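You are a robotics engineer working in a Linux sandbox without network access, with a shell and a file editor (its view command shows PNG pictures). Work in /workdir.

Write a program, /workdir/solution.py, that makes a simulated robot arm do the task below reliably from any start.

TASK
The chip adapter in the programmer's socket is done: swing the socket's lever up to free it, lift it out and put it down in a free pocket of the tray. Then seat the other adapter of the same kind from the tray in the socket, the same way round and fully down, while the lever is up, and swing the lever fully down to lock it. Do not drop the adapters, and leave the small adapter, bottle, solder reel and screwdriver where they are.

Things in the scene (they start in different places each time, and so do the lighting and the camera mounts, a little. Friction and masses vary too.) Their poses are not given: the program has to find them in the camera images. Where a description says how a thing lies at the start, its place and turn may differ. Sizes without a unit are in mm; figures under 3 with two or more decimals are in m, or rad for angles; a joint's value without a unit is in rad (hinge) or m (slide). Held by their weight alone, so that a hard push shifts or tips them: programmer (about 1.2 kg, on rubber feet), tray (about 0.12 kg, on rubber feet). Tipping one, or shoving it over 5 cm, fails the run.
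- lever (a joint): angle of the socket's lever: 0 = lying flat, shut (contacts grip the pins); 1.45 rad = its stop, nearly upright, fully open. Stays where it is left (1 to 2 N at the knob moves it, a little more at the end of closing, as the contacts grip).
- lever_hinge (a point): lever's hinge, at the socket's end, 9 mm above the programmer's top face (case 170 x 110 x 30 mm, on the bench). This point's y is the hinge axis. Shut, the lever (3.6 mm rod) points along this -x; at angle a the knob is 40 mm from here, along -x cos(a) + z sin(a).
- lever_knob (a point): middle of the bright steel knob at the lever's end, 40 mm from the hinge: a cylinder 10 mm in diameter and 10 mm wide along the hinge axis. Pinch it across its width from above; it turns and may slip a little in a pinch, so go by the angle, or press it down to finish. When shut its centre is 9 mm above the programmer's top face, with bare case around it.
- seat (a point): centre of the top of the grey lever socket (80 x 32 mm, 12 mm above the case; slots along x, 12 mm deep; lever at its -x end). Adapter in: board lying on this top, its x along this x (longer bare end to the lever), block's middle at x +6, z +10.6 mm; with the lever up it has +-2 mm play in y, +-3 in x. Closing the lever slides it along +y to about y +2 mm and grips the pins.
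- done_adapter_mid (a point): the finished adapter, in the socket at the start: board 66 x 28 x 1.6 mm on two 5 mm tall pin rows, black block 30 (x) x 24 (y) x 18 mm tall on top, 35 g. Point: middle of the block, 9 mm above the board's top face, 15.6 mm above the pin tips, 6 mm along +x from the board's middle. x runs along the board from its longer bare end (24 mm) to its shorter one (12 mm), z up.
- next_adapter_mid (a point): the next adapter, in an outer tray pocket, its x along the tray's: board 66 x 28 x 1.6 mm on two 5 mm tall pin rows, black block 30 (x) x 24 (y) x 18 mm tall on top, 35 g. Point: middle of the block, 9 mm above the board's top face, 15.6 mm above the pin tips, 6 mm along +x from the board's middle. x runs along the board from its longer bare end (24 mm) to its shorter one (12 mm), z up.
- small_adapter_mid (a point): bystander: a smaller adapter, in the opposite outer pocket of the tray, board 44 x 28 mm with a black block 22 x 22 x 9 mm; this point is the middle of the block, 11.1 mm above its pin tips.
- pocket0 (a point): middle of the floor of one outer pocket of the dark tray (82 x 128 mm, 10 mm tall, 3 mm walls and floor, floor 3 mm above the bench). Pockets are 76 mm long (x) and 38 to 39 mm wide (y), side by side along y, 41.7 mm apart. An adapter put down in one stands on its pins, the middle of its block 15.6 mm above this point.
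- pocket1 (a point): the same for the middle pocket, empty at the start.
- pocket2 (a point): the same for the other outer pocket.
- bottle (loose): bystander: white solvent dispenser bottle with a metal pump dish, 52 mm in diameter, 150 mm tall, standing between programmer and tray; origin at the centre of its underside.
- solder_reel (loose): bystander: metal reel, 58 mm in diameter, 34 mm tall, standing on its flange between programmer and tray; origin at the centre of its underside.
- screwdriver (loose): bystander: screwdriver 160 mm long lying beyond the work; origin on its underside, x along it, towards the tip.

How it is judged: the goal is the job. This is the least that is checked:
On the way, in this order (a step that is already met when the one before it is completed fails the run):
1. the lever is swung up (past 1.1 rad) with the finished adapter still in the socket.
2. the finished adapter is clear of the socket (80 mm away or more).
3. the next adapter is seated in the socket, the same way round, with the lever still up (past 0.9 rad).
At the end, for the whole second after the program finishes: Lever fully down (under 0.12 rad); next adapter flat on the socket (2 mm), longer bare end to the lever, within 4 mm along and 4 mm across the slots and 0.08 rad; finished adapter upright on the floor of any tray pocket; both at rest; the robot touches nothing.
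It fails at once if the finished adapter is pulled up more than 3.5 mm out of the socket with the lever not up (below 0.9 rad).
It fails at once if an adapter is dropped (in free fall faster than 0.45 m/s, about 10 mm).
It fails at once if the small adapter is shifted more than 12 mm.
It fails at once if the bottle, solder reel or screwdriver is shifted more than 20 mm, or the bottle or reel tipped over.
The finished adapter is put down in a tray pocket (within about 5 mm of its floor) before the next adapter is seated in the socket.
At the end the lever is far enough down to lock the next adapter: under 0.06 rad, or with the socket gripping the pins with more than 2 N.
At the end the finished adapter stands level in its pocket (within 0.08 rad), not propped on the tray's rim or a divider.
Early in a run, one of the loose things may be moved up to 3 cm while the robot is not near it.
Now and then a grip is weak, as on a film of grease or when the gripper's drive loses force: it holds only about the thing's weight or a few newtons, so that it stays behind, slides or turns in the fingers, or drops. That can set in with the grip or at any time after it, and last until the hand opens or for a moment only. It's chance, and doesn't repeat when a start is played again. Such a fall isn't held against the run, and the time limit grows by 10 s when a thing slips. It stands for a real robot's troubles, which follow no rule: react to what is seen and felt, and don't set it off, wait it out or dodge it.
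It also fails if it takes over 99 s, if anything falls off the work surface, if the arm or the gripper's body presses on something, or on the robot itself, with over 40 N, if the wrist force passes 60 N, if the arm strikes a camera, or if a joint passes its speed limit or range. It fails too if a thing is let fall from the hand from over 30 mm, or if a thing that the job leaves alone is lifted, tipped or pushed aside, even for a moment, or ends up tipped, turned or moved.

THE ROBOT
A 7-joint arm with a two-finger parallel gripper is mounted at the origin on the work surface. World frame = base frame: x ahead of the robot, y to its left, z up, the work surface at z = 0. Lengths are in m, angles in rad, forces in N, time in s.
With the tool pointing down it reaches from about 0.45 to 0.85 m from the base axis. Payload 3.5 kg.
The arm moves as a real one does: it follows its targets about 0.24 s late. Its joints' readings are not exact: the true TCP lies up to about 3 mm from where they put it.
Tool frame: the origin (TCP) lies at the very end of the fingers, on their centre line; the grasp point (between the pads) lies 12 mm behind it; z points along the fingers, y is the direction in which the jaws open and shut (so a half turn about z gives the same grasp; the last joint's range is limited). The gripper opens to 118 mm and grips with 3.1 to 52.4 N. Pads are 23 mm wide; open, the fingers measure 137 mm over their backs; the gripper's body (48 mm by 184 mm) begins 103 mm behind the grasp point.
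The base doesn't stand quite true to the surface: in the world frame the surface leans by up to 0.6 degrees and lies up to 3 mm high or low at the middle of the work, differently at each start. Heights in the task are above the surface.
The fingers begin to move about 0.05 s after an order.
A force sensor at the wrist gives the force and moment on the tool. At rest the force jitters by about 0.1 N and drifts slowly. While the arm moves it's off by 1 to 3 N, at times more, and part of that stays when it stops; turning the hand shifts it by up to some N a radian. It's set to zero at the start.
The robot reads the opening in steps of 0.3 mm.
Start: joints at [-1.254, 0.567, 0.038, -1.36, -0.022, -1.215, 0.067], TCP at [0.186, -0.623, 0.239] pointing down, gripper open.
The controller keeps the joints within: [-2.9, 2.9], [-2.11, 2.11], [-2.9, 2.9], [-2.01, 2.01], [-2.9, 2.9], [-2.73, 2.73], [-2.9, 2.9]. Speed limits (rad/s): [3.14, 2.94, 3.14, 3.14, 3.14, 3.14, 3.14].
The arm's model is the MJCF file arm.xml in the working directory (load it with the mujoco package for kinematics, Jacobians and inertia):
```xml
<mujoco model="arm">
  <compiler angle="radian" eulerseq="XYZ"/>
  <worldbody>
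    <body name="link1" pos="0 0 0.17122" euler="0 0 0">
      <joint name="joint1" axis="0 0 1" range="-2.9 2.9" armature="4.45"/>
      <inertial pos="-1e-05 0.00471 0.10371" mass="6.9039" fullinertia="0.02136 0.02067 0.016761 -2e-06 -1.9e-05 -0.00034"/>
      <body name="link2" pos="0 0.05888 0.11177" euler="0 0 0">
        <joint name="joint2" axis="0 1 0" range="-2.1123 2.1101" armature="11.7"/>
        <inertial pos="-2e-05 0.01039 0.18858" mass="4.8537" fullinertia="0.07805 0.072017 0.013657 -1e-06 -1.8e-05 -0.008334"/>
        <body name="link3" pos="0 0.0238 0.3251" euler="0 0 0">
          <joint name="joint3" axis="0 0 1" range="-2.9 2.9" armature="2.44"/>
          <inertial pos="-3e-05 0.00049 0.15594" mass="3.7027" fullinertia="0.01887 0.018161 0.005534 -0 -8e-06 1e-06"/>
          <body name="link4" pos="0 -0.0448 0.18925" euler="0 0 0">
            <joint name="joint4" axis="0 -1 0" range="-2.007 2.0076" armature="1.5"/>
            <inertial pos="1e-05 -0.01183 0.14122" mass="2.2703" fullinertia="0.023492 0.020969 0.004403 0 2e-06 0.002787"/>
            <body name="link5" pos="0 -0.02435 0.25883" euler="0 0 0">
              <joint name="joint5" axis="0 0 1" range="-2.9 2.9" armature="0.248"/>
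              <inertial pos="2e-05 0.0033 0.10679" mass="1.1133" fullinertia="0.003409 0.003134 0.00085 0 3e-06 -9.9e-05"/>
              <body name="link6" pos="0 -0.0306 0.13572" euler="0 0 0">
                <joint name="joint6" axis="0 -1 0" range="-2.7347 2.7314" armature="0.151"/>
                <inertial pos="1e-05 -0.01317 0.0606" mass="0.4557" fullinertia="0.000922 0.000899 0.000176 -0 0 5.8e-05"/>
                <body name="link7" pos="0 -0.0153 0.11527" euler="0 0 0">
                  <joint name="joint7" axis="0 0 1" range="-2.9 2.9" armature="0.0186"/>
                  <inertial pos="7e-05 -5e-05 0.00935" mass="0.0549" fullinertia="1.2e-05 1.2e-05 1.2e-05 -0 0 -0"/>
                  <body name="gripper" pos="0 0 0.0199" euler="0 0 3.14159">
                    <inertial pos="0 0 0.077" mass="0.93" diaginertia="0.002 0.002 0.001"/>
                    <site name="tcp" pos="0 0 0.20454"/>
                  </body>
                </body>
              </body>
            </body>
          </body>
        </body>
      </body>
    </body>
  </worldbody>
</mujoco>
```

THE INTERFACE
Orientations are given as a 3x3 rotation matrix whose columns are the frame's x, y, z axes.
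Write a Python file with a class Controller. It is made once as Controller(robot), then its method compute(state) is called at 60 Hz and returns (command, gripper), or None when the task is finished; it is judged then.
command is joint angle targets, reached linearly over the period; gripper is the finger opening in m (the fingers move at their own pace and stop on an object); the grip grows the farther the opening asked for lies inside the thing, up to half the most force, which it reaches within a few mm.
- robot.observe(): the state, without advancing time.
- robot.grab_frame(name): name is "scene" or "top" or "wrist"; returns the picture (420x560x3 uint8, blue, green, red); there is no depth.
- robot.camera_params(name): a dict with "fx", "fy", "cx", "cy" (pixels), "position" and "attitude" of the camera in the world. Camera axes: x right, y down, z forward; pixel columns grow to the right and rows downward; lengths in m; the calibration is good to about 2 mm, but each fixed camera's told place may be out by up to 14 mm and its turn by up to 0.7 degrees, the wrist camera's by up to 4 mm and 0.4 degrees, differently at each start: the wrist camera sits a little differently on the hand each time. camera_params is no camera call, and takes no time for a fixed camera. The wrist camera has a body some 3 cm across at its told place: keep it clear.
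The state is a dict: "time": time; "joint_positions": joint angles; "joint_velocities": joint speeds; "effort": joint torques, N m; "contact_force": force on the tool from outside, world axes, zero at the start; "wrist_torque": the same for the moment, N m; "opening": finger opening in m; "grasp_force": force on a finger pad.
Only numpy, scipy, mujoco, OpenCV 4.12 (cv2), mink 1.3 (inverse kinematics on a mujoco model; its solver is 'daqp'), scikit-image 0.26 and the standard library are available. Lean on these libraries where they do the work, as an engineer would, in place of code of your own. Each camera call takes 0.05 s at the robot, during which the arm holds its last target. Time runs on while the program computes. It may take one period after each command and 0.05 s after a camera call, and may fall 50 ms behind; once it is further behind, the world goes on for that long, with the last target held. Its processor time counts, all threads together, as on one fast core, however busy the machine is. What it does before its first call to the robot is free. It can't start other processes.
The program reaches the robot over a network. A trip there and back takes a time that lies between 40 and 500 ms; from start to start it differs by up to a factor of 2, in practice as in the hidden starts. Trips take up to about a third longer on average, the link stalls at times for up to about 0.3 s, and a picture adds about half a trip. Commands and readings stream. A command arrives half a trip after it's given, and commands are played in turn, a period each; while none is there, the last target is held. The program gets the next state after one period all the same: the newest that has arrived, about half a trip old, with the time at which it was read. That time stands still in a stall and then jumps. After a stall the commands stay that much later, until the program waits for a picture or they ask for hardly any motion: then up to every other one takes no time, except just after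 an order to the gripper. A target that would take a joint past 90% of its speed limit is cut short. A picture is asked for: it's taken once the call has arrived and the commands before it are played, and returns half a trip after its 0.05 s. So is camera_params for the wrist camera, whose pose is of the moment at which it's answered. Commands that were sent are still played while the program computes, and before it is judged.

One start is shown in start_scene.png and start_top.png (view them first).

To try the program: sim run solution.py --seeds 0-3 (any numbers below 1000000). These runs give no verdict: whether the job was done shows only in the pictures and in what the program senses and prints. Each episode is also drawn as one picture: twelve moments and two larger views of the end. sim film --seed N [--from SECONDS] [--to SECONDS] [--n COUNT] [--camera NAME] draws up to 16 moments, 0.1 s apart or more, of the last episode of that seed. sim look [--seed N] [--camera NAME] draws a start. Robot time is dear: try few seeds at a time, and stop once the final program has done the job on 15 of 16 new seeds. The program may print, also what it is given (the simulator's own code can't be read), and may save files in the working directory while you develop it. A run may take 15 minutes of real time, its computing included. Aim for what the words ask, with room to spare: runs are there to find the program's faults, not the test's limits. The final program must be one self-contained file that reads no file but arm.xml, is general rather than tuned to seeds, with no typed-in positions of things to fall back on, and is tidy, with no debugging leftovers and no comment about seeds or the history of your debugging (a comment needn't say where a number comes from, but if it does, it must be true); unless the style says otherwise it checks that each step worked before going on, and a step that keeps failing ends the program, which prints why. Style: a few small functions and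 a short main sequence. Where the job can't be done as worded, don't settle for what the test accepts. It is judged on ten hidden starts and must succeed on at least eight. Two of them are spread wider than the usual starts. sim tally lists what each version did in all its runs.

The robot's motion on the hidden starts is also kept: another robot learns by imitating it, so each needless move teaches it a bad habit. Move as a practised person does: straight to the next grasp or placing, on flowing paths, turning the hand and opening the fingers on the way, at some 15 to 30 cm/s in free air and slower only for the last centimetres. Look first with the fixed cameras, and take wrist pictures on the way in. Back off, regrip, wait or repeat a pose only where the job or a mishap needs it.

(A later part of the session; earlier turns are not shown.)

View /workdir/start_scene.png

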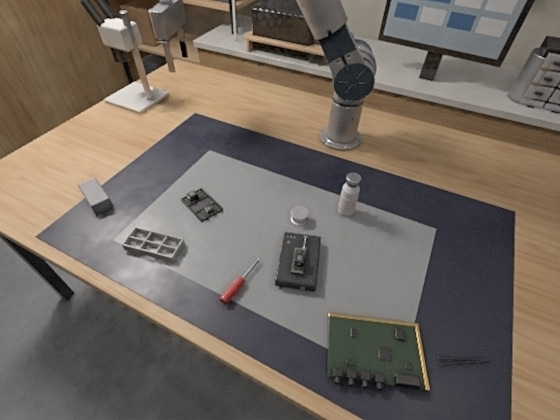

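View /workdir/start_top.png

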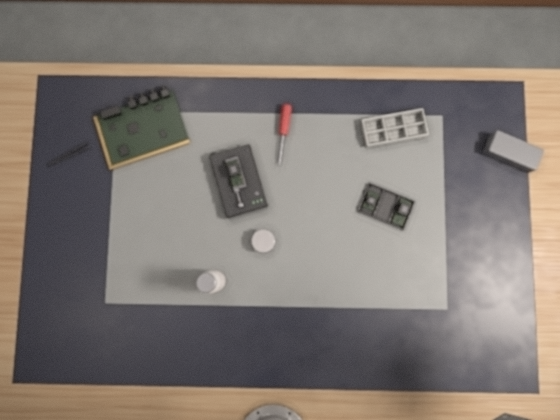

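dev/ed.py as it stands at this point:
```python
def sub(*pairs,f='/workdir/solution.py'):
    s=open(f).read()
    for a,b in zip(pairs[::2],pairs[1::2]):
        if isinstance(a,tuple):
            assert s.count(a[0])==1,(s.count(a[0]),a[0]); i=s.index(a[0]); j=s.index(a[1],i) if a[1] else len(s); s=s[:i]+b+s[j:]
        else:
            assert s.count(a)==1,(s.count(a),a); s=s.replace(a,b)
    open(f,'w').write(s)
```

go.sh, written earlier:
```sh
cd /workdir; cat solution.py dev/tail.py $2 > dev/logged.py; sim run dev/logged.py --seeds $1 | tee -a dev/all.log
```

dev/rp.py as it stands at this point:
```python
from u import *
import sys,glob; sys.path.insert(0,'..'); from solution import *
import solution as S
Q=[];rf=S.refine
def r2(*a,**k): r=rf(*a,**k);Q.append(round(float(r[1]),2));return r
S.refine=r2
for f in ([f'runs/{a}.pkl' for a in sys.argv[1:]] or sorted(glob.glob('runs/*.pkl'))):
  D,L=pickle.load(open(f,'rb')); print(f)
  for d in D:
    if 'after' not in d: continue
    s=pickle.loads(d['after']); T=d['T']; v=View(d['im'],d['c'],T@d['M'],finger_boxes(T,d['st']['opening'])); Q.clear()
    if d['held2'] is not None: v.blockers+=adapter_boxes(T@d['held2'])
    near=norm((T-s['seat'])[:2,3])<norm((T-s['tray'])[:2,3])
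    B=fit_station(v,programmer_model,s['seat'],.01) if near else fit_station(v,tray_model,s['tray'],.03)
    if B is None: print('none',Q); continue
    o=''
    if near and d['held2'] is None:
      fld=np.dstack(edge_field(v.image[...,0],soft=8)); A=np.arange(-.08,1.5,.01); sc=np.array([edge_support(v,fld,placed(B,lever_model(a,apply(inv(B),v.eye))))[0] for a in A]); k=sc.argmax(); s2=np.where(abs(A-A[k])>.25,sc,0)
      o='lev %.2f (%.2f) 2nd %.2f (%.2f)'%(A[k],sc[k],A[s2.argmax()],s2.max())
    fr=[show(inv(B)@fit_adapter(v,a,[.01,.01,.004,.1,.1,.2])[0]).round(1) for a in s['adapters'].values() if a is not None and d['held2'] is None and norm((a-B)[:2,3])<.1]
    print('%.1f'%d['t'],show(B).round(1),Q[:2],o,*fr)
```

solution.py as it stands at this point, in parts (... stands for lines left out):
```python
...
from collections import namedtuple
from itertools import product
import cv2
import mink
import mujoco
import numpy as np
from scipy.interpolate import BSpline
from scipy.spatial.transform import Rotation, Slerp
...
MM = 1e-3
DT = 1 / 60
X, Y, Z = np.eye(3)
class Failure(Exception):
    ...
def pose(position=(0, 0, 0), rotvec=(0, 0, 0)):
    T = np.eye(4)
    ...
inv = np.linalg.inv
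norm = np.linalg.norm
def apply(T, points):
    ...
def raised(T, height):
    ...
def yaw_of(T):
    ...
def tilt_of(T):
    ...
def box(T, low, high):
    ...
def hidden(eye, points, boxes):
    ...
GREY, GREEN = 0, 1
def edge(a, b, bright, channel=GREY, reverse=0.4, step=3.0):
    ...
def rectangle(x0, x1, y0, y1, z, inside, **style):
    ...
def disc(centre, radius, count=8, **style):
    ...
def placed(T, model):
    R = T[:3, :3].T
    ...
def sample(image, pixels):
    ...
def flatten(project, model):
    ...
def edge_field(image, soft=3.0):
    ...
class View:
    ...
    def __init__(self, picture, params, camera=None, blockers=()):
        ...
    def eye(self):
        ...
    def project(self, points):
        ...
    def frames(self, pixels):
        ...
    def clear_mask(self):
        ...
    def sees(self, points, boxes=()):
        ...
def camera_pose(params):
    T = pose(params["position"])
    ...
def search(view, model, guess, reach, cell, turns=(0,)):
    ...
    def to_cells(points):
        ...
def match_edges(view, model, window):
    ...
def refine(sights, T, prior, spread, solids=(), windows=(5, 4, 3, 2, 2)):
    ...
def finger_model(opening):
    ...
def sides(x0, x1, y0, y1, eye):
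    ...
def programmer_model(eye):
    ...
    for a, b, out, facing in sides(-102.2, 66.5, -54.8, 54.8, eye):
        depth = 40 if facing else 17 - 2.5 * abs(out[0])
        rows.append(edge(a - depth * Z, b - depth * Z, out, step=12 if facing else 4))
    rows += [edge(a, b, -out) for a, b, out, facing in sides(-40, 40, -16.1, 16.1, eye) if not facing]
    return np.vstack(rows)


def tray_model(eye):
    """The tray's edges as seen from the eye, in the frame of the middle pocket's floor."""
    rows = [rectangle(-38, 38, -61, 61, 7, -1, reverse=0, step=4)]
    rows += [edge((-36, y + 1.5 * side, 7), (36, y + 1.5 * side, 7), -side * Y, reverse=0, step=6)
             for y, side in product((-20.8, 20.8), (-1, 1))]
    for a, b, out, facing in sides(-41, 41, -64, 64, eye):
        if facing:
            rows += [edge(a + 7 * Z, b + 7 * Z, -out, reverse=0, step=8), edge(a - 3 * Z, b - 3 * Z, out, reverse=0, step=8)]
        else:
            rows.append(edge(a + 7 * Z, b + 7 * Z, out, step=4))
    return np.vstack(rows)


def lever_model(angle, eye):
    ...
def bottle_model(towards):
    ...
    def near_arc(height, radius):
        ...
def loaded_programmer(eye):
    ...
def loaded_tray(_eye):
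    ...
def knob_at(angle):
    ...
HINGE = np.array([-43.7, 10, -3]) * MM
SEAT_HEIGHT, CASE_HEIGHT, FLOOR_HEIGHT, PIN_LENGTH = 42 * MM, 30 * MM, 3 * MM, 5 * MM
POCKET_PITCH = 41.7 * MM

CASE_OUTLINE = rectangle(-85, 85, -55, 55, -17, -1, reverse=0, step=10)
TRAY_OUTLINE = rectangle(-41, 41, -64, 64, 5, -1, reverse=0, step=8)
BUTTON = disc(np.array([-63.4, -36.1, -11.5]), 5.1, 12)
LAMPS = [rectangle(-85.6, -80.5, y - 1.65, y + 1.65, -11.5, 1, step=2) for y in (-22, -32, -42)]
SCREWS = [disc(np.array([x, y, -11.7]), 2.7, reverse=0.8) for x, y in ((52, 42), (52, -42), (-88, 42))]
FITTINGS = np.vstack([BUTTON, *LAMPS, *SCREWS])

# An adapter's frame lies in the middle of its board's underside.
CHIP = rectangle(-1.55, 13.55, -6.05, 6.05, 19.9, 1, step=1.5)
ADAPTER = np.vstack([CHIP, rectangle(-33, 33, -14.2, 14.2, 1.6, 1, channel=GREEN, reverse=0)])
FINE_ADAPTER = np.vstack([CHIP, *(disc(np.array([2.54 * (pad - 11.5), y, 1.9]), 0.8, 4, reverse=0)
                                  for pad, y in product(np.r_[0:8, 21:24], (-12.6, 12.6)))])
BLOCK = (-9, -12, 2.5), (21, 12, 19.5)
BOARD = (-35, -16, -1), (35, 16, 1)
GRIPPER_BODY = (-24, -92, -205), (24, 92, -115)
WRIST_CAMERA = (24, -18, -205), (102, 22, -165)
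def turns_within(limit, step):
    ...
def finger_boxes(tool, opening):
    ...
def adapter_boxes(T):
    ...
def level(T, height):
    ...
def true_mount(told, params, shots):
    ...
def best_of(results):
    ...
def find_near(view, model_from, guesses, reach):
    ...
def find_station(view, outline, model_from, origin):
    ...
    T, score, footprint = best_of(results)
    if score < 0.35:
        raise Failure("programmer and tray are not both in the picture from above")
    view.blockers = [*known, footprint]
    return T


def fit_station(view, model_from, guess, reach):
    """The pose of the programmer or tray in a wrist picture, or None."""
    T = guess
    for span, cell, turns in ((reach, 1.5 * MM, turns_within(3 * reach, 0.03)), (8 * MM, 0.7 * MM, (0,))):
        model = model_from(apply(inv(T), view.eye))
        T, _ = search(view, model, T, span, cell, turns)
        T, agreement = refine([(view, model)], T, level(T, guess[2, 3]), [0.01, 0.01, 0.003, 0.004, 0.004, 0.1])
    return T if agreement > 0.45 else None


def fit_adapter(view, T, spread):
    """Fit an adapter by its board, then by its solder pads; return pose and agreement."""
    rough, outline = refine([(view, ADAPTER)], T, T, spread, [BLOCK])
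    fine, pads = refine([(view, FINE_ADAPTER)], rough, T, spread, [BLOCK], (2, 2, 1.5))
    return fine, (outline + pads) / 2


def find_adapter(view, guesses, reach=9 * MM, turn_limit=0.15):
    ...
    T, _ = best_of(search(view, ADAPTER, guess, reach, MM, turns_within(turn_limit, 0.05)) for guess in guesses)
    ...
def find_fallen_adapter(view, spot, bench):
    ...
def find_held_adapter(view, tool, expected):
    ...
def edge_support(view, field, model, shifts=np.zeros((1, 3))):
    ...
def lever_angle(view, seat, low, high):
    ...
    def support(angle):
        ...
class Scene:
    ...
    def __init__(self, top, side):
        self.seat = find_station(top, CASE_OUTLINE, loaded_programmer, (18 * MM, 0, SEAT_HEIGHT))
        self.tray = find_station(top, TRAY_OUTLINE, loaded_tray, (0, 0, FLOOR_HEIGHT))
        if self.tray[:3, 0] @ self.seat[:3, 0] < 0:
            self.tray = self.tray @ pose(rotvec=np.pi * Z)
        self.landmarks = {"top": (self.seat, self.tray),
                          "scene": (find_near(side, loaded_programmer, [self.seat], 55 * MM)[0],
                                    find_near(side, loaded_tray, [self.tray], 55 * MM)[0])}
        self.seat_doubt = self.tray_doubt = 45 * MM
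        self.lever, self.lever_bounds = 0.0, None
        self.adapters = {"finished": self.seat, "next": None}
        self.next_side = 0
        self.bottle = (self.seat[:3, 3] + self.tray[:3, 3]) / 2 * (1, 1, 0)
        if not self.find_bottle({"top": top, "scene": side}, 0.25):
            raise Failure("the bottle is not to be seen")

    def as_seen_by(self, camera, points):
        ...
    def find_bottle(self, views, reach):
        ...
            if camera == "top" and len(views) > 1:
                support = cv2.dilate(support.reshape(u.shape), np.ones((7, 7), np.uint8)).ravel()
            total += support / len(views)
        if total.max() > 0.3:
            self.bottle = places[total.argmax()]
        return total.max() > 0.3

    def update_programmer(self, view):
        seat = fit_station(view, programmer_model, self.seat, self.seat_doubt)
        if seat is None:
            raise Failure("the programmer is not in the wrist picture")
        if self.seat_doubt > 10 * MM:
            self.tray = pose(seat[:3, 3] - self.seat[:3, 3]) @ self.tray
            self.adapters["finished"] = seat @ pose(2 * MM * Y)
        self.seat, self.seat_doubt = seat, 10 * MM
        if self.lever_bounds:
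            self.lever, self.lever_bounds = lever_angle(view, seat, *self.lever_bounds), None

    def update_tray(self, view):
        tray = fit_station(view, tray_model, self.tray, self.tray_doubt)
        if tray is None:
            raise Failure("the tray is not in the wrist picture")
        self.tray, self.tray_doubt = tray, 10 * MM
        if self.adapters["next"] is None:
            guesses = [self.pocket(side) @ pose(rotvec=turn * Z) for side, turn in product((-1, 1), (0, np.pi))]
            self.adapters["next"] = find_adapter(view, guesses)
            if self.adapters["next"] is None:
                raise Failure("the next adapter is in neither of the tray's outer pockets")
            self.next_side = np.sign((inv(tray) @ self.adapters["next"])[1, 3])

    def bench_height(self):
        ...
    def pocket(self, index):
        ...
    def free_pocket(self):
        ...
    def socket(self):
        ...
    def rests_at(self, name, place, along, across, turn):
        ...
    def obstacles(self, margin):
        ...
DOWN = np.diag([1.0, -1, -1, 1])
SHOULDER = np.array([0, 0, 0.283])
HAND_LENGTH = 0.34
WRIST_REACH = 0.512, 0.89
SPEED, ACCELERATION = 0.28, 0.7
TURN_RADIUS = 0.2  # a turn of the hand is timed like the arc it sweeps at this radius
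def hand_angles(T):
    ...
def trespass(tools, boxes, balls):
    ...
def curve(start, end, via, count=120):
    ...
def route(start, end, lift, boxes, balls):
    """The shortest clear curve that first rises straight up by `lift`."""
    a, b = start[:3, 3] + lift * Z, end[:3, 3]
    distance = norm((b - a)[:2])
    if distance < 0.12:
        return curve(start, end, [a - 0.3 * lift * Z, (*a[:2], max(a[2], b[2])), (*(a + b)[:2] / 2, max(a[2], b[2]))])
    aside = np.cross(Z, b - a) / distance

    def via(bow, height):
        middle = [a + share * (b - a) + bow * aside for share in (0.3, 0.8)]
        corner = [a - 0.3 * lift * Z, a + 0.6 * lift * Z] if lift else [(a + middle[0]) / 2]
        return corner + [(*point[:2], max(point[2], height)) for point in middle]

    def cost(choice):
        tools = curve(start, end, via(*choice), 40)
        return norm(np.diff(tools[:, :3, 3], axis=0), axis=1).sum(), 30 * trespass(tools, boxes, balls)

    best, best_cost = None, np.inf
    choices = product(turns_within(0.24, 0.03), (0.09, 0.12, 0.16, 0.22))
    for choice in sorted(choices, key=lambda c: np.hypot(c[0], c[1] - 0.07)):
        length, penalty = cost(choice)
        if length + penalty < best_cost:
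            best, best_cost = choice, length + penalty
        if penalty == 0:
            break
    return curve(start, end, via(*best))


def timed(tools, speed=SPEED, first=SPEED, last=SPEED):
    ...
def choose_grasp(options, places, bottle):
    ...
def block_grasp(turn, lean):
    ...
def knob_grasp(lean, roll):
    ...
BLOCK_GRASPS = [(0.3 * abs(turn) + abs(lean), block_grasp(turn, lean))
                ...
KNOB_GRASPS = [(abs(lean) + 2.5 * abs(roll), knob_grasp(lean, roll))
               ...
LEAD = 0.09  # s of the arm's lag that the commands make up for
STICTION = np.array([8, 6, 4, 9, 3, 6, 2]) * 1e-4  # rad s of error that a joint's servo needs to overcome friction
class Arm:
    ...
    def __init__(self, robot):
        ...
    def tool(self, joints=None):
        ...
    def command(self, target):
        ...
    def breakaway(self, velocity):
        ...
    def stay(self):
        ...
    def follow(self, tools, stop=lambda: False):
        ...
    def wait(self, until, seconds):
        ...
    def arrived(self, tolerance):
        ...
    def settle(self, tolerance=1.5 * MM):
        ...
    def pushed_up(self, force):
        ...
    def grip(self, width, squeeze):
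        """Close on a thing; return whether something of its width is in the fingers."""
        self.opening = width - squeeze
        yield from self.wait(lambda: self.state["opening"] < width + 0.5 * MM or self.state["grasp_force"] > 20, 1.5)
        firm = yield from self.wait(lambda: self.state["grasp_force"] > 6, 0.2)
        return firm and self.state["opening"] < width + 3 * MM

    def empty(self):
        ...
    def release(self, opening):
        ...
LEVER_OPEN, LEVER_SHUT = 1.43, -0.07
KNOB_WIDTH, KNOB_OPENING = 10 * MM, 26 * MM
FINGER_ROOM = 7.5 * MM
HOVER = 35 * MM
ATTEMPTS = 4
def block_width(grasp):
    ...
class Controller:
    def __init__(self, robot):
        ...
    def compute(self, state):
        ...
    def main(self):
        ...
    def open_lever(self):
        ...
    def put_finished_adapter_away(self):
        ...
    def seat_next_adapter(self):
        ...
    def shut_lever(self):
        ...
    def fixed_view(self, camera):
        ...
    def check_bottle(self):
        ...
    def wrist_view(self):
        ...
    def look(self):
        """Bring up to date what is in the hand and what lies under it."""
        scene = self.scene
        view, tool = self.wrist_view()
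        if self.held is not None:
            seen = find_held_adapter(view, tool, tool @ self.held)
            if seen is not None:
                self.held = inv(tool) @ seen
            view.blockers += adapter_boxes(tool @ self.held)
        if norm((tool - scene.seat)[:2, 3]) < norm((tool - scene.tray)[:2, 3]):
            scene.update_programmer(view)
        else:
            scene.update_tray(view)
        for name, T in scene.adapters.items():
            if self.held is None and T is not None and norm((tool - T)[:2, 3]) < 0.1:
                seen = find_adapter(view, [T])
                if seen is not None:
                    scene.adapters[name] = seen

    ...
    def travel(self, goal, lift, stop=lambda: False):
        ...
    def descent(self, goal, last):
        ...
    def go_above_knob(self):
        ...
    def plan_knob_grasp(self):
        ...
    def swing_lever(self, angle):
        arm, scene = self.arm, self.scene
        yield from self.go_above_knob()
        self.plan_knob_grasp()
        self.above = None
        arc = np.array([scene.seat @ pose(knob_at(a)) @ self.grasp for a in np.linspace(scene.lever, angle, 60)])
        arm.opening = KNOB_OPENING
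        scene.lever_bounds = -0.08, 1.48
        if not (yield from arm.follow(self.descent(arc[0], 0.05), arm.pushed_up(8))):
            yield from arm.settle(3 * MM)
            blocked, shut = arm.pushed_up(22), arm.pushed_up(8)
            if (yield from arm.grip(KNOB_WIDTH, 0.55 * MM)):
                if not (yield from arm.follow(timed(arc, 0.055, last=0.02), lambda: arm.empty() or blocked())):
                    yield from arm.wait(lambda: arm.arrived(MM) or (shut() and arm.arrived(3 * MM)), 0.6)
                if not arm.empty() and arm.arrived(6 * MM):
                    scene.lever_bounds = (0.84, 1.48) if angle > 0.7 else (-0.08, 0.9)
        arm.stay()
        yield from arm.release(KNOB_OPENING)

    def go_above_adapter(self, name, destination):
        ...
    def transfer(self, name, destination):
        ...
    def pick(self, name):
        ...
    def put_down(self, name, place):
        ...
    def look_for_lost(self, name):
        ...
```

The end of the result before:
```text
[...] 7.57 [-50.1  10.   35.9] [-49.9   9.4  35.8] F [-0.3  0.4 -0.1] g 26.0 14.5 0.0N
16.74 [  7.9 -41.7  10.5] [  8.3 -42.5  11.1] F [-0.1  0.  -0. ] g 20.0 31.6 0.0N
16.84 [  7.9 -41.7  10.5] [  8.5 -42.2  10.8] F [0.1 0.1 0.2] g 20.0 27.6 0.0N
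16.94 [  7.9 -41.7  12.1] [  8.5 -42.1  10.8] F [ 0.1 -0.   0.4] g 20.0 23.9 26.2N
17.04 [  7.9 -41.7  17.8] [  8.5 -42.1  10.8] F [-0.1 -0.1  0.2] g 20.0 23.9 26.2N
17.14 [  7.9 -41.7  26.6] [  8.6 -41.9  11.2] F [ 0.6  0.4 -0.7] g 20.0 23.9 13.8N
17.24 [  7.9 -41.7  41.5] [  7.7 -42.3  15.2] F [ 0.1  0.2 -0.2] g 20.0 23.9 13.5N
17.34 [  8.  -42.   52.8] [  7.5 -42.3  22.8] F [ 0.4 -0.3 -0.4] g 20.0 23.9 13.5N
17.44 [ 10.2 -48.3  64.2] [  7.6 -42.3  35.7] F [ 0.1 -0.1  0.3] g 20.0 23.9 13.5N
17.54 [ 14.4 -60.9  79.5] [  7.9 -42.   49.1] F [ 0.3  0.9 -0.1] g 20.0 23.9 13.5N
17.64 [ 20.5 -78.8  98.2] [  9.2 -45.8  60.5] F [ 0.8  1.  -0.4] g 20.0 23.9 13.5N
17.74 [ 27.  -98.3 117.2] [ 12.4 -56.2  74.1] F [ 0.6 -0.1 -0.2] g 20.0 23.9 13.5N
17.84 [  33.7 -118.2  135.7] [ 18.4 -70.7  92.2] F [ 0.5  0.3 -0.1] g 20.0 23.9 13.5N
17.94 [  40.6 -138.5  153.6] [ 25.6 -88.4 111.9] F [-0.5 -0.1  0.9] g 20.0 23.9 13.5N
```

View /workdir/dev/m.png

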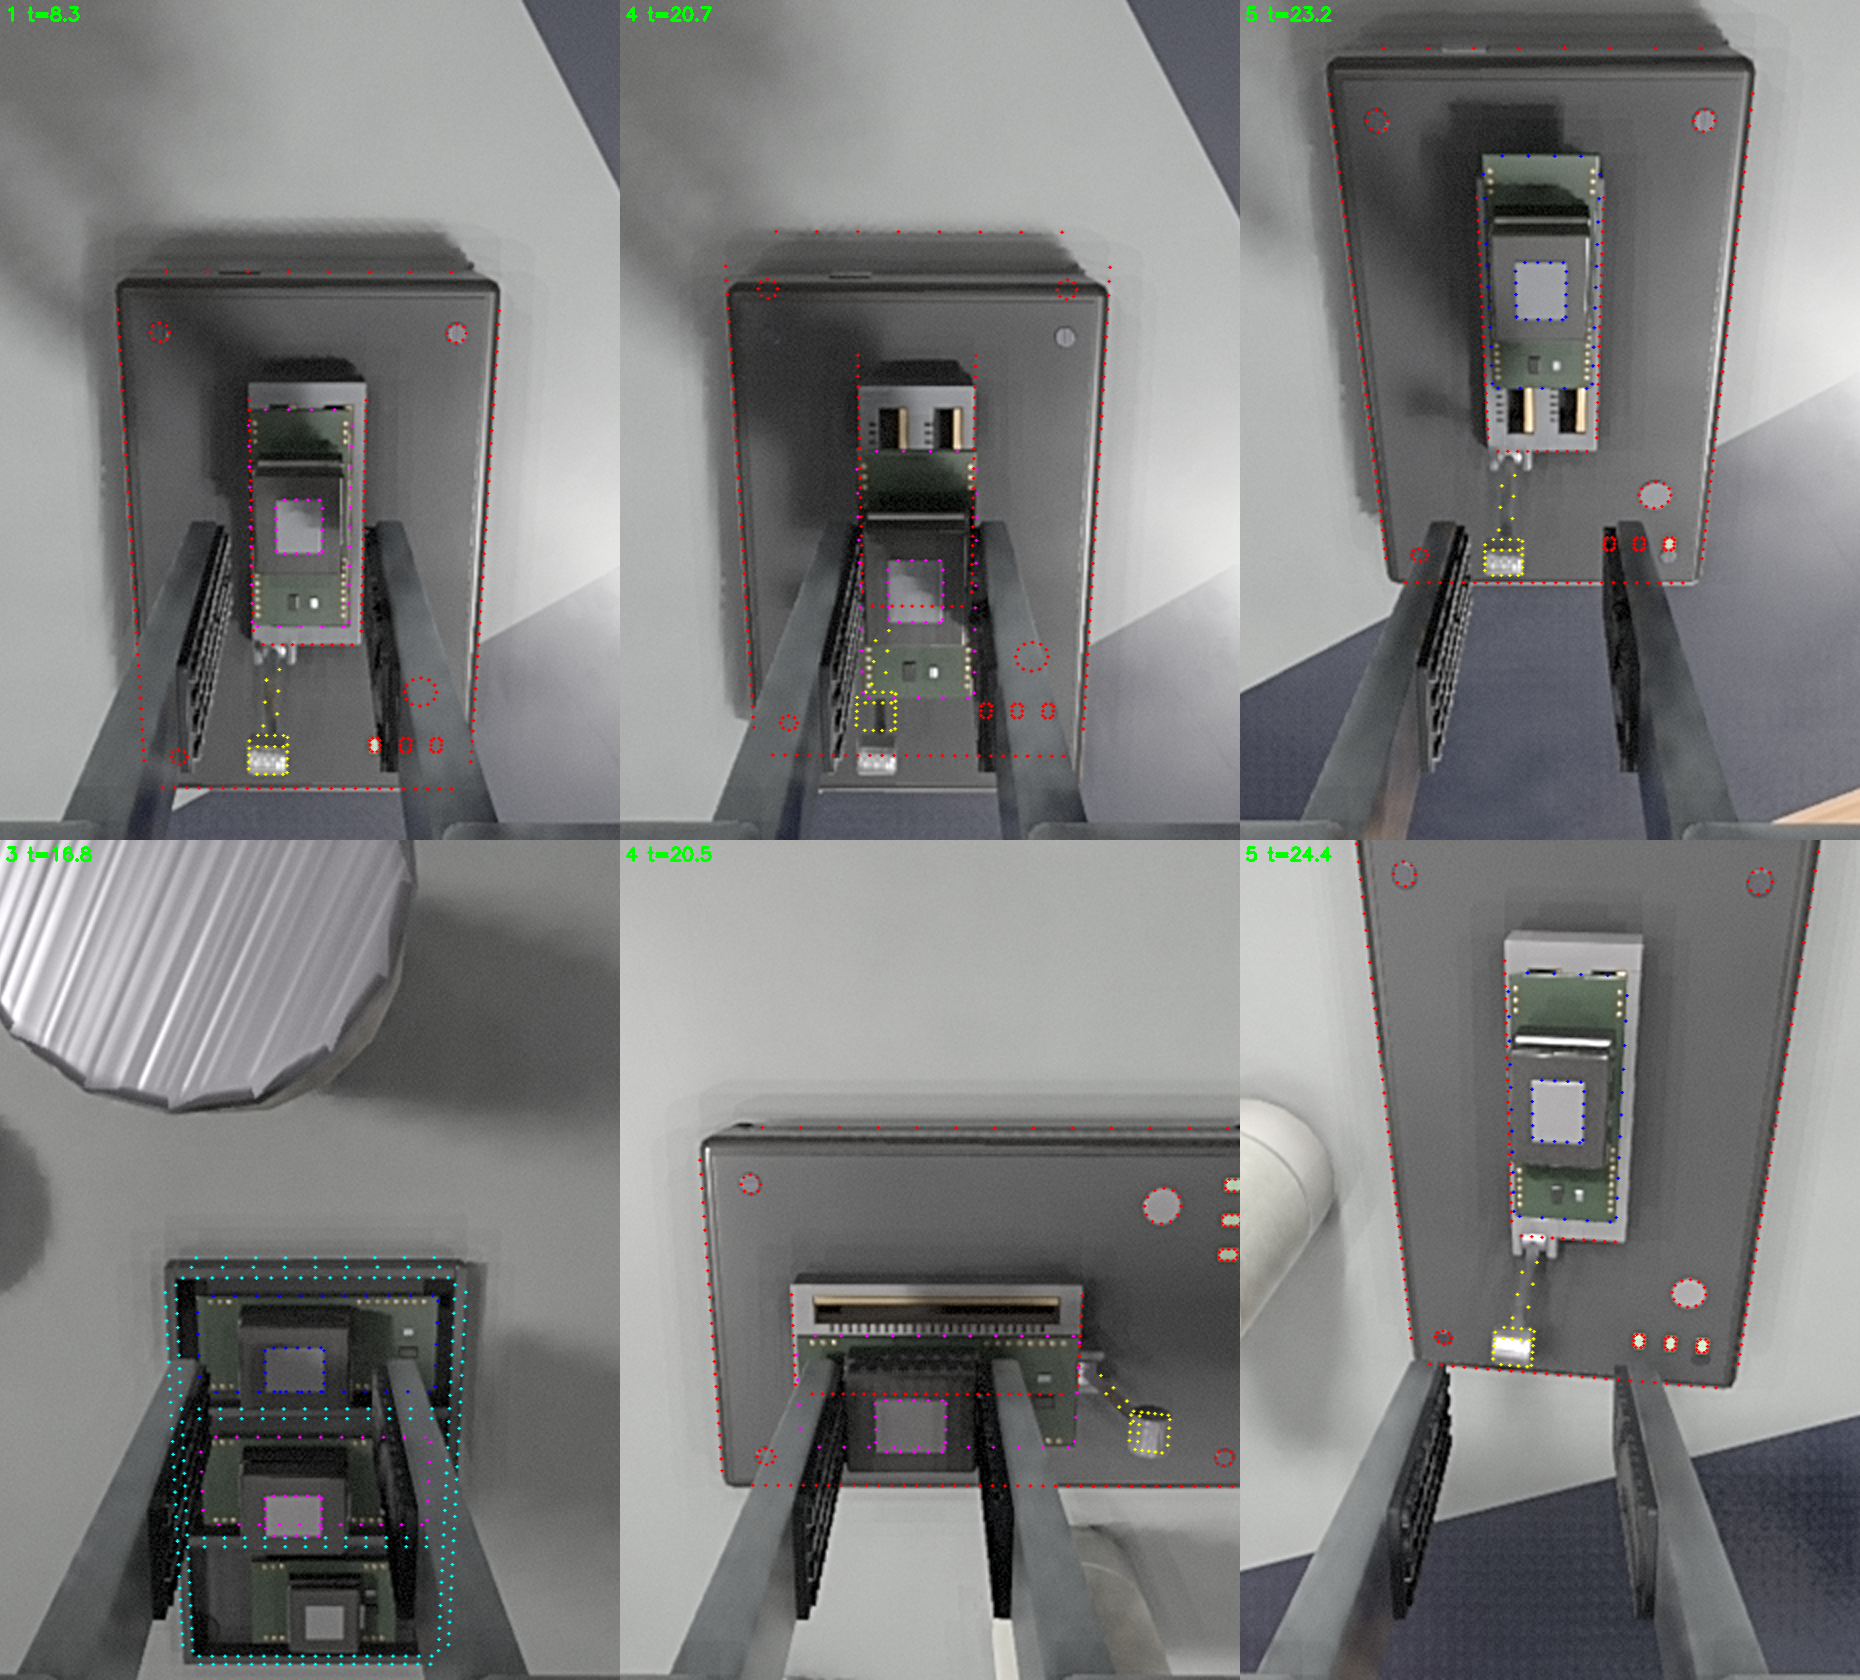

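```bash
cd /workdir/dev; python - <<'E'
from ed import sub
sub('KNOB_WIDTH, 0.55 * MM','KNOB_WIDTH, 0.8 * MM','["grasp_force"] > 6, 0.2','["grasp_force"] > 4, 0.25',
'FITTINGS = np.vstack([BUTTON, *LAMPS, *SCREWS])','''SLOT_ENDS = [edge((34 * end, y - 3, 0), (34 * end, y + 3, 0), end * X, reverse=0, step=1.2)
             for end, y in product((-1, 1), (7.3, -8))]
FITTINGS = np.vstack([BUTTON, *LAMPS, *SCREWS])''',
('def fit_station','def fit_adapter'),'''def fit_station(view, model_from, guess, known):
    """The pose of the programmer or tray in a wrist picture, or None.

    If the guess is `known` from an earlier wrist picture, it is first sought only close by.
    """
    T = guess
    if not known:
        model = model_from(apply(inv(T), view.eye))
        T, _ = search(view, model, T, 45 * MM, 1.5 * MM, turns_within(0.15, 0.03))
        T, _ = refine([(view, model)], T, T, [0.01, 0.01, 0.003, 0.004, 0.004, 0.1])
    model = model_from(apply(inv(T), view.eye))
    T, _ = search(view, model, T, (3.5 if known else 8) * MM, 0.7 * MM)
    T, agreement = refine([(view, model)], T, level(T, guess[2, 3]), [0.002, 0.002, 0.003, 0.004, 0.004, 0.1])
    if known and agreement < 0.65:
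        return fit_station(view, model_from, guess, False)
    return T if agreement > 0.45 else None


''',
'def tray_model','''def empty_programmer(eye):
    return np.vstack([programmer_model(eye), *SLOT_ENDS])


def tray_model''',
'self.seat_doubt = self.tray_doubt = 45 * MM','self.seat_known = self.tray_known = False',
'''    def update_programmer(self, view):
        seat = fit_station(view, programmer_model, self.seat, self.seat_doubt)''','''    def update_programmer(self, view, empty):
        seat = fit_station(view, empty_programmer if empty else programmer_model, self.seat, self.seat_known)''',
'if self.seat_doubt > 10 * MM:','if not self.seat_known:','self.seat, self.seat_doubt = seat, 10 * MM','self.seat, self.seat_known = seat, True',
'self.tray, self.tray_doubt)','self.tray, self.tray_known)','self.tray, self.tray_doubt = tray, 10 * MM','self.tray, self.tray_known = tray, True',
'scene.update_programmer(view)','scene.update_programmer(view, empty=self.held is not None)',
('    distance = norm((b - a)[:2])','def timed'),'''    distance = norm((b - a)[:2])
    if distance < 0.12:
        heights = max(a[2], b[2]) + np.array([0, 0.02, 0.04, 0.08])
        options = [[a - 0.3 * lift * Z, (*a[:2], z), (*(a + b)[:2] / 2, z)] for z in heights]
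    else:
        options, aside = [], np.cross(Z, b - a) / distance
        detours = product(turns_within(0.27, 0.03), (0.09, 0.12, 0.16, 0.22))
        for bow, height in sorted(detours, key=lambda d: np.hypot(d[0], 1.5 * (d[1] - 0.07))):
            middle = [np.maximum(a + share * (b - a) + bow * aside, (-1, -1, height)) for share in (0.3, 0.8)]
            options.append(([a - 0.3 * lift * Z, a + 0.6 * lift * Z] if lift else [(a + middle[0]) / 2]) + middle)
    unavoidable = trespass([start, end], boxes, balls) + MM
    depths = []
    for via in options:
        depths.append(trespass(curve(start, end, via, 40), boxes, balls))
        if depths[-1] < unavoidable:
            break
    return curve(start, end, options[np.argmin(depths)])


''')
sub("fit_station(v,programmer_model,s['seat'],.01) if near else fit_station(v,tray_model,s['tray'],.03)","fit_station(v,programmer_model if d['held2'] is None else empty_programmer,b['seat'],d['first'] is None) if near else fit_station(v,tray_model,b['tray'],b['adapters']['next'] is not None)","s=pickle.loads(d['after']);","s=pickle.loads(d['after']);b=pickle.loads(d['scene']);",f='rp.py')
E
python rp.py 399607 416254 447504| cut -c1-120; bash go.sh 11,23,40-43 | cut -c1-250
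```

```text
runs/399607.pkl
3.5 [ 405.4 -301.    38.6    0.    -0.2  -32.4] [0.91, 0.92] lev 0.02 (0.51) 2nd 1.45 (0.26) [-0.3  1.8 -0.4 -0.3 -0.1  
8.3 [ 404.6 -301.5   38.4    0.    -0.2  -32.5] [0.89, 0.89] lev 1.37 (0.42) 2nd -0.04 (0.18) [-0.2  2.  -0.1 -0.4  0.1 
13.2 [496.5 342.1  -3.1   0.   -0.  -25.6] [0.84, 0.83] 
16.0 [496.4 342.4  -3.2   0.1  -0.  -25.7] [0.84, 1.0]  [ 0.   1.5  6.  -0.2 -0.5  0. ] [  2.3 -41.9   6.2  -0.7   0.1  
20.7 [ 404.6 -301.4   38.3   -0.1   -0.3  -32.5] [0.94] 
23.2 [ 412.9 -306.    38.7   -0.1   -0.1  -32.4] [0.68, 0.83] lev 1.02 (0.43) 2nd 0.40 (0.25) [ 5.4 -0.3  2.4  0.1 -5.7 
24.8 [ 404.8 -301.5   38.6   -0.2   -0.3  -32.5] [0.95, 0.87] lev 1.36 (0.44) 2nd 0.03 (0.19) [14.4 -0.3  2.7 -0.1 -5.6 
27.0 [ 404.7 -301.3   38.4   -0.1   -0.3  -32.5] [0.89] 
29.4 [ 414.8 -307.2   38.7   -0.1   -0.1  -32.4] [0.68, 0.87] lev 0.90 (0.35) 2nd 0.64 (0.27) [ 2.  -1.2  2.2 -0.  -5.7 
31.1 [ 404.8 -301.6   38.6   -0.2   -0.2  -32.5] [0.93, 0.89] lev 1.36 (0.42) 2nd 0.73 (0.22) [13.1 -1.2  2.5 -0.3 -5.4 
33.4 [ 404.8 -301.4   38.6   -0.1   -0.2  -32.5] [0.9] 
35.8 [ 413.5 -306.4   38.7   -0.1   -0.2  -32.4] [0.68, 0.87] lev 0.98 (0.40) 2nd 0.72 (0.21) [ 3.6 -1.4  2.6 -0.2 -5.4 
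37.4 [ 404.7 -301.8   38.7   -0.1   -0.2  -32.5] [0.93, 0.86] lev 1.37 (0.45) 2nd 0.01 (0.18) [13.3 -1.4  2.7 -0.4 -5.4 
39.9 [ 404.7 -301.4   38.6   -0.    -0.2  -32.5] [0.87] 
42.4 [ 413.6 -306.4   38.6   -0.1   -0.1  -32.4] [0.68, 0.88] lev 0.96 (0.43) 2nd 0.40 (0.23) [ 3.1 -0.3  2.4 -0.2 -5.6 
runs/416254.pkl
3.7 [ 533.8 -353.7   43.2    0.1    0.    -9. ] [0.93, 0.93] lev -0.03 (0.49) 2nd 0.76 (0.30) [ 0.   2.  -1.  -0.1  0.  
8.6 [ 533.6 -353.3   42.1    0.1    0.    -9.2] [0.85, 0.88] lev 1.48 (0.30) 2nd 0.84 (0.20) [ 0.4  2.  -0.5  0.  -0.1 -
13.1 [376.9 233.1   3.2   0.1   0.2  19.7] [0.86, 0.86] 
16.0 [376.9 232.9   3.    0.    0.2  19.8] [0.92, 0.99]  [-0.2 -1.   5.3 -0.   0.  -0. ] [-0.2 41.3  5.9 -0.   0.1 -0.2]
20.8 [ 533.7 -353.5   42.6   -0.    -0.    -9.2] [0.91] 
23.8 [ 533.4 -353.6   42.6    0.     0.1   -9.2] [0.91, 0.91] lev 1.40 (0.40) 2nd 0.53 (0.16) [ 0.5  0.1 -0.4 -0.2 -0.1 
28.4 [ 532.  -352.3   42.7    0.1    0.1   -9.4] [0.91, 0.9] lev -0.02 (0.50) 2nd 0.93 (0.30) [ 0.4  1.9 -0.3  0.  -0.4 
runs/447504.pkl
4.3 [ 636.8 -164.2   41.3    0.1    0.2  -24.1] [0.89, 0.89] lev -0.02 (0.47) 2nd 0.24 (0.29) [-0.2  2.  -1.4 -0.   0.6 
9.2 [ 636.9 -163.6   40.8    0.1    0.   -24.2] [0.84, 0.87] lev 1.41 (0.47) 2nd 0.95 (0.19) [-0.6  2.1 -1.5  0.3  0.8 -
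12.7 [501.9 113.2   4.    0.1   0.   23.6] [0.9, 0.89] 
15.6 [501.8 113.7   4.4   0.3  -0.   23.6] [0.91, 0.97]  [-0.1  1.1  4.5  0.5  0.1 -0.2] [  3.  -41.5   5.7   0.5   0.  
19.3 [ 636.8 -163.5   40.9    0.     0.1  -24.2] [0.9] 
22.5 [ 637.  -163.5   41.1    0.1    0.2  -24.2] [0.98, 0.87] lev 1.38 (0.39) 2nd 1.06 (0.14) [-0.1  0.9 -0.6 -0.   0.3 
27.0 [ 636.9 -163.5   41.     0.2    0.2  -24.2] [0.92, 0.9] lev -0.00 (0.47) 2nd 0.94 (0.26) [-0.1  2.  -0.7  0.   0.6 
seed 11: ran (29.12 s, 0.65 s of it while the program computed)
  peaks (forces smoothed over 0.04 s; joint_speed as a share of its limit): {'wrist_N': 11.23, 'joint_speed': 0.35}
  printed:
    tag 399607
    rough [394.1, -302.8, 42.0, 0.0, 0.0, -32.1] [480.9, 341.8, 3.0, 0.0, 0.0, -25.8] [480. -29.   0.]
    3.4 seat [405.4, -301.0, 38.7, -0.0, -0.2, -32.4] lev 0.00 ('f', [-0.2, 1.8, -0.0, -0.0, -0.0, 0.1]) [0.82, 0.92, 0.92, 1.0, 1.0, 1.0, 1.0] cpu 0.15 [480. -29.]
    8.4 seat [404.6, -301.5, 38.5, -0.0, -0.3, -32.5] lev 1.36 ('f', [-0.0, 2.0, 0.2, -0.0, 0.1, 0.1]) [0.92, 0.88, 0.98, 0.89, 0.98] cpu 0.07 [490. -29.]
    13.2 tray [496.5, 342.2, 2.0, -0.0, -0.0, -25.5] lev 1.36 ('held', [-0.3, -0.5, -0.4, -0.4, -0.2, -0.1]) [0.96, 0.99, 0.85, 0.83, 1.0, 1.0, 1.0, 1.0] cpu 0.10 [490. -29.]
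    16.1 tray [496.4, 342.4, 1.8, 0.0, -0.0, -25.6] lev 1.36 ('f', [-0.6, 1.7, 0.2, -0.1, -0.0, -0.0]) ('n', [1.9, -41.8, 0.3, -0.1, -0.0, 0.2]) [0.84, 0.98, 0.99, 0.98, 0.99, 0.89, 0.93, 0.83, 0.9] cpu 0.05 [494. -29.]
    20.7 seat [404.7, -301.1, 38.3, -0.1, -0.3, -32.5] lev 1.36 ('held', [-0.5, -0.4, 0.1, -0.3, -0.3, 0.1]) [0.96, 1.0, 0.89] cpu 0.04 [494. -29.]
    23.5 seat [405.2, -301.0, 38.6, -0.1, -0.2, -32.4] lev 1.36 ('n', [0.2, 0.1, -0.3, 0.1, -0.1, -0.2]) [0.96, 0.86, 0.97, 0.86, 0.99] cpu 0.05 [494. -29.]
    27.7 seat [405.1, -301.0, 38.6, 0.0, -0.3, -32.4] lev 0.02 ('n', [0.2, 2.0, -0.3, -0.1, -0.1, 0.0]) [0.94, 0.89, 1.0, 0.88, 1.0] cpu 0.08 [494. -29.]
    The adapters are swapped and the lever is locked.
    weak [] [] peak 22.025 [-0.  2. 12.]
seed 23: ran (36.4 s, 1.06 s of it while the program computed)
  peaks (forces smoothed over 0.04 s; joint_speed as a share of its limit): {'wrist_N': 12.53, 'joint_speed': 0.59}
  printed:
    tag 419041
    rough [484.5, -115.2, 42.0, 0.0, 0.0, -27.5] [526.9, 139.4, 3.0, 0.0, 0.0, -20.1] [495.   5.   0.]
    4.2 seat [484.9, -106.1, 44.4, 0.1, -0.1, -26.6] lev 0.00 ('f', [0.2, 2.0, -0.0, -0.0, -0.0, 0.1]) [0.87, 0.87, 0.88, 1.0, 1.0, 1.0, 1.0] cpu 0.13 [495.   5.]
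    9.6 seat [484.0, -106.4, 44.7, -0.0, -0.0, -26.6] lev 1.45 ('f', [-0.0, 2.1, -0.2, 0.1, -0.1, 0.1]) [0.84, 0.9, 0.99, 0.9, 0.99] cpu 0.06 [495.  16.]
    13.1 tray [526.2, 147.0, 8.6, -0.0, 0.0, -19.5] lev 1.45 ('held', [-0.3, -0.2, -0.6, -0.3, -0.3, 0.0]) [1.0, 1.0, 0.95, 0.95, 0.97, 0.99, 0.97, 1.0] cpu 0.08 [495.  16.]
    17.0 tray [526.7, 147.8, 8.7, 0.0, 0.0, -19.5] lev 1.45 ('f', [-0.2, 1.5, -0.0, -0.1, -0.0, -0.1]) ('n', [-0.5, -41.6, 0.0, -0.1, -0.0, 0.1]) [0.84, 0.98, 1.0, 0.98, 1.0, 0.99, 1.0, 0.99, 1.0] cpu 0.05 [495.  16.]
    20.6 seat [484.5, -105.4, 44.1, 0.2, 0.0, -26.4] lev 1.45 ('held', [-0.0, -0.1, 0.2, 0.7, -0.1, 0.0]) [1.0, 1.0, 0.88] cpu 0.04 [495.  16.]
    24.5 seat [484.7, -106.2, 44.7, -0.0, -0.1, -26.5] lev 1.45 ('n', [0.0, 0.9, -0.6, 0.2, 0.1, 0.1]) [0.94, 1.0, 0.95, 1.0, 0.96] cpu 0.04 [495.  16.]
    27.1 seat [484.7, -106.1, 44.6, 0.0, -0.1, -26.5] lev 1.45 ('n', [0.0, 0.9, -0.5, 0.2, 0.1, 0.2]) [0.93, 1.0, 0.94, 1.0, 0.96] cpu 0.09 [495.  16.]
    The step 'shut lever' did not work.
    29.7 seat [484.8, -105.8, 44.7, 0.0, -0.1, -26.5] lev 1.45 ('n', [0.0, 0.9, -0.6, 0.2, 0.1, 0.1]) [0.92, 1.0, 0.96, 1.0, 0.93] cpu 0.09 [495.  16.]
    The step 'shut lever' did not work.
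    32.3 seat [484.6, -106.1, 44.7, 0.0, -0.1, -26.5] lev 1.45 ('n', [0.1, 0.9, -0.5, 0.1, 0.0, 0.1]) [0.93, 1.0, 0.95, 1.0, 0.94] cpu 0.09 [495.  16.]
    The step 'shut lever' did not work.
    34.9 seat [484.7, -106.1, 44.6, 0.0, -0.1, -26.5] lev 1.45 ('n', [0.0, 0.9, -0.5, 0.1, 0.0, 0.1]) [0.92, 1.0, 0.93, 1.0, 0.93] cpu 0.10 [495.  16.]
    The step 'shut lever' did not work.
    Stopped: 'shut lever' failed 4 times.
    weak [] [] peak 21.9583 [-3.  1. 14.]
seed 40: ran (30.32 s, 0.77 s of it while the program computed)
  peaks (forces smoothed over 0.04 s; joint_speed as a share of its limit): {'wrist_N': 9.15, 'joint_speed': 0.24}
  printed:
    tag 423649
    rough [509.4, 270.4, 42.0, 0.0, 0.0, -32.1] [572.4, -218.5, 3.0, 0.0, 0.0, -12.0] [457. -37.   0.]
    5.9 seat [524.6, 285.0, 41.5, -0.0, 0.1, -30.4] lev 0.00 ('f', [-0.1, 2.1, -0.0, -0.0, 0.0, 0.1]) [0.89, 0.87, 0.88, 0.93, 1.0, 0.92, 1.0] cpu 0.14 [457. -37.]
    10.5 seat [523.5, 285.7, 41.2, 0.0, 0.1, -30.2] lev 1.38 ('f', [0.5, 2.2, 0.2, -0.0, 0.1, 0.1]) [0.78, 0.78, 0.97, 0.79, 0.99] cpu 0.06 [474. -23.]
    14.6 tray [590.4, -209.0, 8.1, -0.1, 0.1, -11.2] lev 1.38 ('held', [1.3, 0.1, -0.8, 0.0, 0.1, 0.1]) [0.96, 0.96, 0.88, 0.88, 0.87, 0.99, 0.87, 0.99] cpu 0.10 [474. -23.]
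    17.4 tray [590.6, -208.3, 8.5, 0.0, 0.1, -11.2] lev 1.38 ('f', [0.1, 1.3, -0.3, -0.1, -0.1, -0.5]) ('n', [-1.1, -41.6, -0.2, -0.1, -0.1, 0.1]) [0.93, 0.91, 1.0, 0.94, 1.0, 0.82, 0.98, 0.8, 0.97] cpu 0.06 [471. -27.]
    21.7 seat [524.3, 285.6, 41.3, -0.0, 0.1, -30.2] lev 1.38 ('held', [-0.5, 0.0, -0.4, -0.0, 0.2, 0.2]) [0.91, 0.96, 0.89] cpu 0.04 [471. -27.]
    24.7 seat [524.6, 285.4, 41.0, -0.1, 0.2, -30.2] lev 1.38 ('n', [0.3, 0.2, 0.3, 0.1, -0.0, -0.1]) [0.91, 0.82, 0.96, 0.83, 0.95] cpu 0.04 [471. -27.]
    28.9 seat [524.1, 286.0, 41.0, -0.0, 0.2, -30.2] lev 0.00 ('n', [0.4, 2.2, 0.2, -0.0, -0.0, -0.0]) [0.89, 0.84, 1.0, 0.84, 0.99] cpu 0.08 [471. -27.]
    The adapters are swapped and the lever is locked.
    weak [] [] peak 11.4 [-7. -7.  6.]
seed 41: ran (26.37 s, 0.72 s of it while the program computed)
  peaks (forces smoothed over 0.04 s; joint_speed as a share of its limit): {'wrist_N': 10.57, 'joint_speed': 0.31}
  printed:
    tag 394223
    rough [643.1, -97.6, 42.0, 0.0, 0.0, 22.9] [522.0, 160.2, 3.0, 0.0, 0.0, 6.3] [478. -35.   0.]
    4.2 seat [651.1, -106.1, 43.9, -0.2, 0.1, 22.5] lev 0.00 ('f', [0.2, 2.1, -0.0, -0.0, -0.0, 0.0]) [0.82, 0.93, 0.93, 0.82, 1.0, 0.82, 0.98] cpu 0.14 [478. -35.]
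    8.7 seat [650.3, -106.8, 43.5, -0.1, -0.1, 22.6] lev 1.45 ('f', [0.9, 2.2, 0.4, -0.1, 0.2, -0.0]) [0.86, 0.82, 1.0, 0.83, 1.0] cpu 0.06 [478. -49.]
    12.1 tray [532.4, 150.2, 7.1, -0.1, 0.1, 7.0] lev 1.45 ('held', [-0.5, -0.2, -1.1, -0.1, -0.2, 0.1]) [1.0, 0.99, 0.95, 0.96, 0.93, 1.0, 0.93, 1.0] cpu 0.09 [478. -49.]
    14.9 tray [532.1, 150.6, 6.7, -0.1, 0.1, 6.9] lev 1.45 ('f', [0.3, 1.4, 0.4, -0.0, -0.0, 0.2]) ('n', [3.1, -41.5, 0.4, -0.0, -0.0, 0.1]) [0.93, 1.0, 1.0, 1.0, 1.0, 0.88, 1.0, 0.88, 1.0] cpu 0.06 [488. -42.]
    17.8 seat [650.7, -106.6, 43.8, -0.1, -0.1, 22.6] lev 1.45 ('held', [0.7, -0.2, 0.7, -0.3, -0.3, 0.2]) [1.0, 0.98, 0.86] cpu 0.04 [488. -42.]
    20.8 seat [650.6, -106.4, 43.8, -0.2, 0.0, 22.6] lev 1.45 ('n', [-0.2, -0.4, 0.0, 0.1, -0.1, 0.1]) [0.97, 0.89, 0.98, 0.89, 0.95] cpu 0.04 [488. -42.]
    24.9 seat [650.4, -106.0, 43.7, -0.1, 0.1, 22.4] lev 0.00 ('n', [-0.2, 2.1, 0.2, 0.0, -0.2, 0.1]) [0.96, 0.89, 1.0, 0.89, 1.0] cpu 0.08 [488. -42.]
    The adapters are swapped and the lever is locked.
    weak [] [] peak 22.1417 [ 1. -4. 11.]
seed 42: ran (30.72 s, 0.63 s of it while the program computed)
  peaks (forces smoothed over 0.04 s; joint_speed as a share of its limit): {'wrist_N': 21.01, 'joint_speed': 0.35}
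  printed:
    tag 413437
    rough [583.2, -293.5, 42.0, 0.0, 0.0, 14.3] [490.0, 325.0, 3.0, 0.0, 0.0, 19.5] [481. -16.   0.]
    4.1 seat [578.5, -285.2, 42.1, 0.2, -0.1, 13.7] lev 0.00 ('f', [-0.1, 1.8, -0.0, 0.0, -0.0, 0.0]) [0.86, 0.92, 0.92, 1.0, 1.0, 1.0, 1.0] cpu 0.13 [481. -16.]
    9.2 seat [577.9, -285.8, 41.8, 0.1, 0.0, 13.7] lev 1.35 ('f', [-0.0, 1.9, 0.3, 0.0, -0.2, 0.0]) [0.82, 0.88, 1.0, 0.88, 1.0] cpu 0.06 [477.  -9.]
    13.8 tray [483.9, 327.4, 11.2, 0.1, -0.1, 19.8] lev 1.35 ('held', [-0.7, -0.3, -1.1, -0.1, -0.3, 0.0]) [1.0, 0.99, 0.66, 0.9, 0.89, 1.0, 0.89, 1.0] cpu 0.09 [477.  -9.]
    17.0 tray [483.7, 327.9, 11.1, 0.2, -0.0, 19.7] lev 1.35 ('f', [0.3, 1.1, 0.1, -0.2, -0.0, 0.1]) ('n', [-1.4, -41.9, 0.2, -0.2, -0.1, -0.1]) [0.87, 1.0, 1.0, 1.0, 1.0, 0.88, 1.0, 0.88, 1.0] cpu 0.05 [477.  -9.]
    21.5 seat [577.5, -285.6, 41.6, 0.0, -0.1, 13.6] lev 1.35 ('held', [0.2, -0.2, 0.2, -0.1, -0.1, 0.0]) [1.0, 0.98, 0.86] cpu 0.03 [477.  -9.]
    24.5 seat [578.0, -285.6, 41.8, 0.1, -0.0, 13.7] lev 1.35 ('n', [-0.3, -0.3, -0.1, -0.1, -0.1, 0.1]) [0.98, 0.9, 1.0, 0.9, 1.0] cpu 0.05 [477.  -9.]
    29.3 seat [578.0, -284.9, 41.4, 0.2, -0.1, 13.3] lev 0.05 ('n', [-0.4, 1.8, 0.2, -0.1, -0.1, -0.1]) [0.92, 0.9, 1.0, 0.89, 1.0] cpu 0.08 [477.  -9.]
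    The adapters are swapped and the lever is locked.
    weak [] [] peak 26.0667 [-3. -6. 20.]
seed 43: ran (28.41 s, 0.7 s of it while the program computed)
  peaks (forces smoothed over 0.04 s; joint_speed as a share of its limit): {'wrist_N': 15.5, 'joint_speed': 0.39}
  printed:
    tag 431344
    rough [572.9, -286.1, 42.0, 0.0, 0.0, 22.9] [525.0, 110.0, 3.0, 0.0, 0.0, -15.5] [468.  -8.   0.]
    3.9 seat [572.2, -287.4, 44.7, -0.1, -0.2, 23.3] lev 0.00 ('f', [-0.3, 2.2, -0.0, 0.0, -0.0, -0.1]) [0.82, 0.91, 0.91, 0.83, 1.0, 0.83, 1.0] cpu 0.13 [468.  -8.]
    8.3 seat [571.9, -287.7, 44.2, -0.1, -0.3, 23.3] lev 1.35 ('f', [0.1, 2.2, 0.4, -0.0, 0.1, 0.0]) [0.9, 0.81, 1.0, 0.82, 1.0] cpu 0.08 [468. -11.]
    12.1 tray [527.3, 105.3, 8.9, 0.0, -0.0, -16.3] lev 1.35 ('held', [-1.4, -0.1, -5.1, -0.1, -3.3, -0.0]) [0.53, 0.85, 0.51, 0.85, 0.52, 0.85, 0.39, 0.43, 0.54, 0.85, 0.4, 0.45, 0.54, 0.85, 0.32, 0.46, 0.59, 0.69, 0.21, 0.39, 0.49, 0.63, 0.92, 0.92
    15.7 tray [527.3, 105.2, 8.7, -0.1, -0.1, -16.2] lev 1.35 ('f', [1.4, -1.2, 0.1, 0.2, 0.1, 0.1]) ('n', [-1.8, 41.6, -1.2, 0.1, 0.1, -0.1]) [0.94, 0.99, 1.0, 0.99, 1.0, 0.77, 0.98] cpu 0.05 [475. -11.]
    19.4 seat [571.8, -287.6, 44.1, -0.0, -0.4, 23.4] lev 1.35 ('held', [2.2, 0.2, 1.1, 0.2, -0.3, -0.0]) [0.97, 1.0, 0.9] cpu 0.04 [475. -11.]
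    22.4 seat [572.2, -287.3, 44.4, -0.1, -0.1, 23.3] lev 1.35 ('n', [0.9, 0.4, -0.2, 0.1, -0.3, 0.0]) [0.94, 0.82, 0.98, 0.82, 0.98] cpu 0.05 [475. -11.]
    27.0 seat [571.9, -287.5, 44.3, -0.1, -0.1, 23.3] lev 0.03 ('n', [1.0, 2.1, -0.2, 0.0, -0.2, -0.0]) [0.95, 0.82, 0.96, 0.82, 0.97] cpu 0.09 [475. -11.]
    The adapters are swapped and the lever is locked.
    weak [] [] peak 23.875 [-4. -1. 16.]
seed 11 drawn, picture: /workdir/pics/film_18_11.png
seed 23 drawn, picture: /workdir/pics/film_18_23.png
seed 40 drawn, picture: /workdir/pics/film_18_40.png
seed 41 drawn, picture: /workdir/pics/film_18_41.png
seed 42 drawn, picture: /workdir/pics/film_18_42.png
seed 43 drawn, picture: /workdir/pics/film_18_43.png
6 run
```

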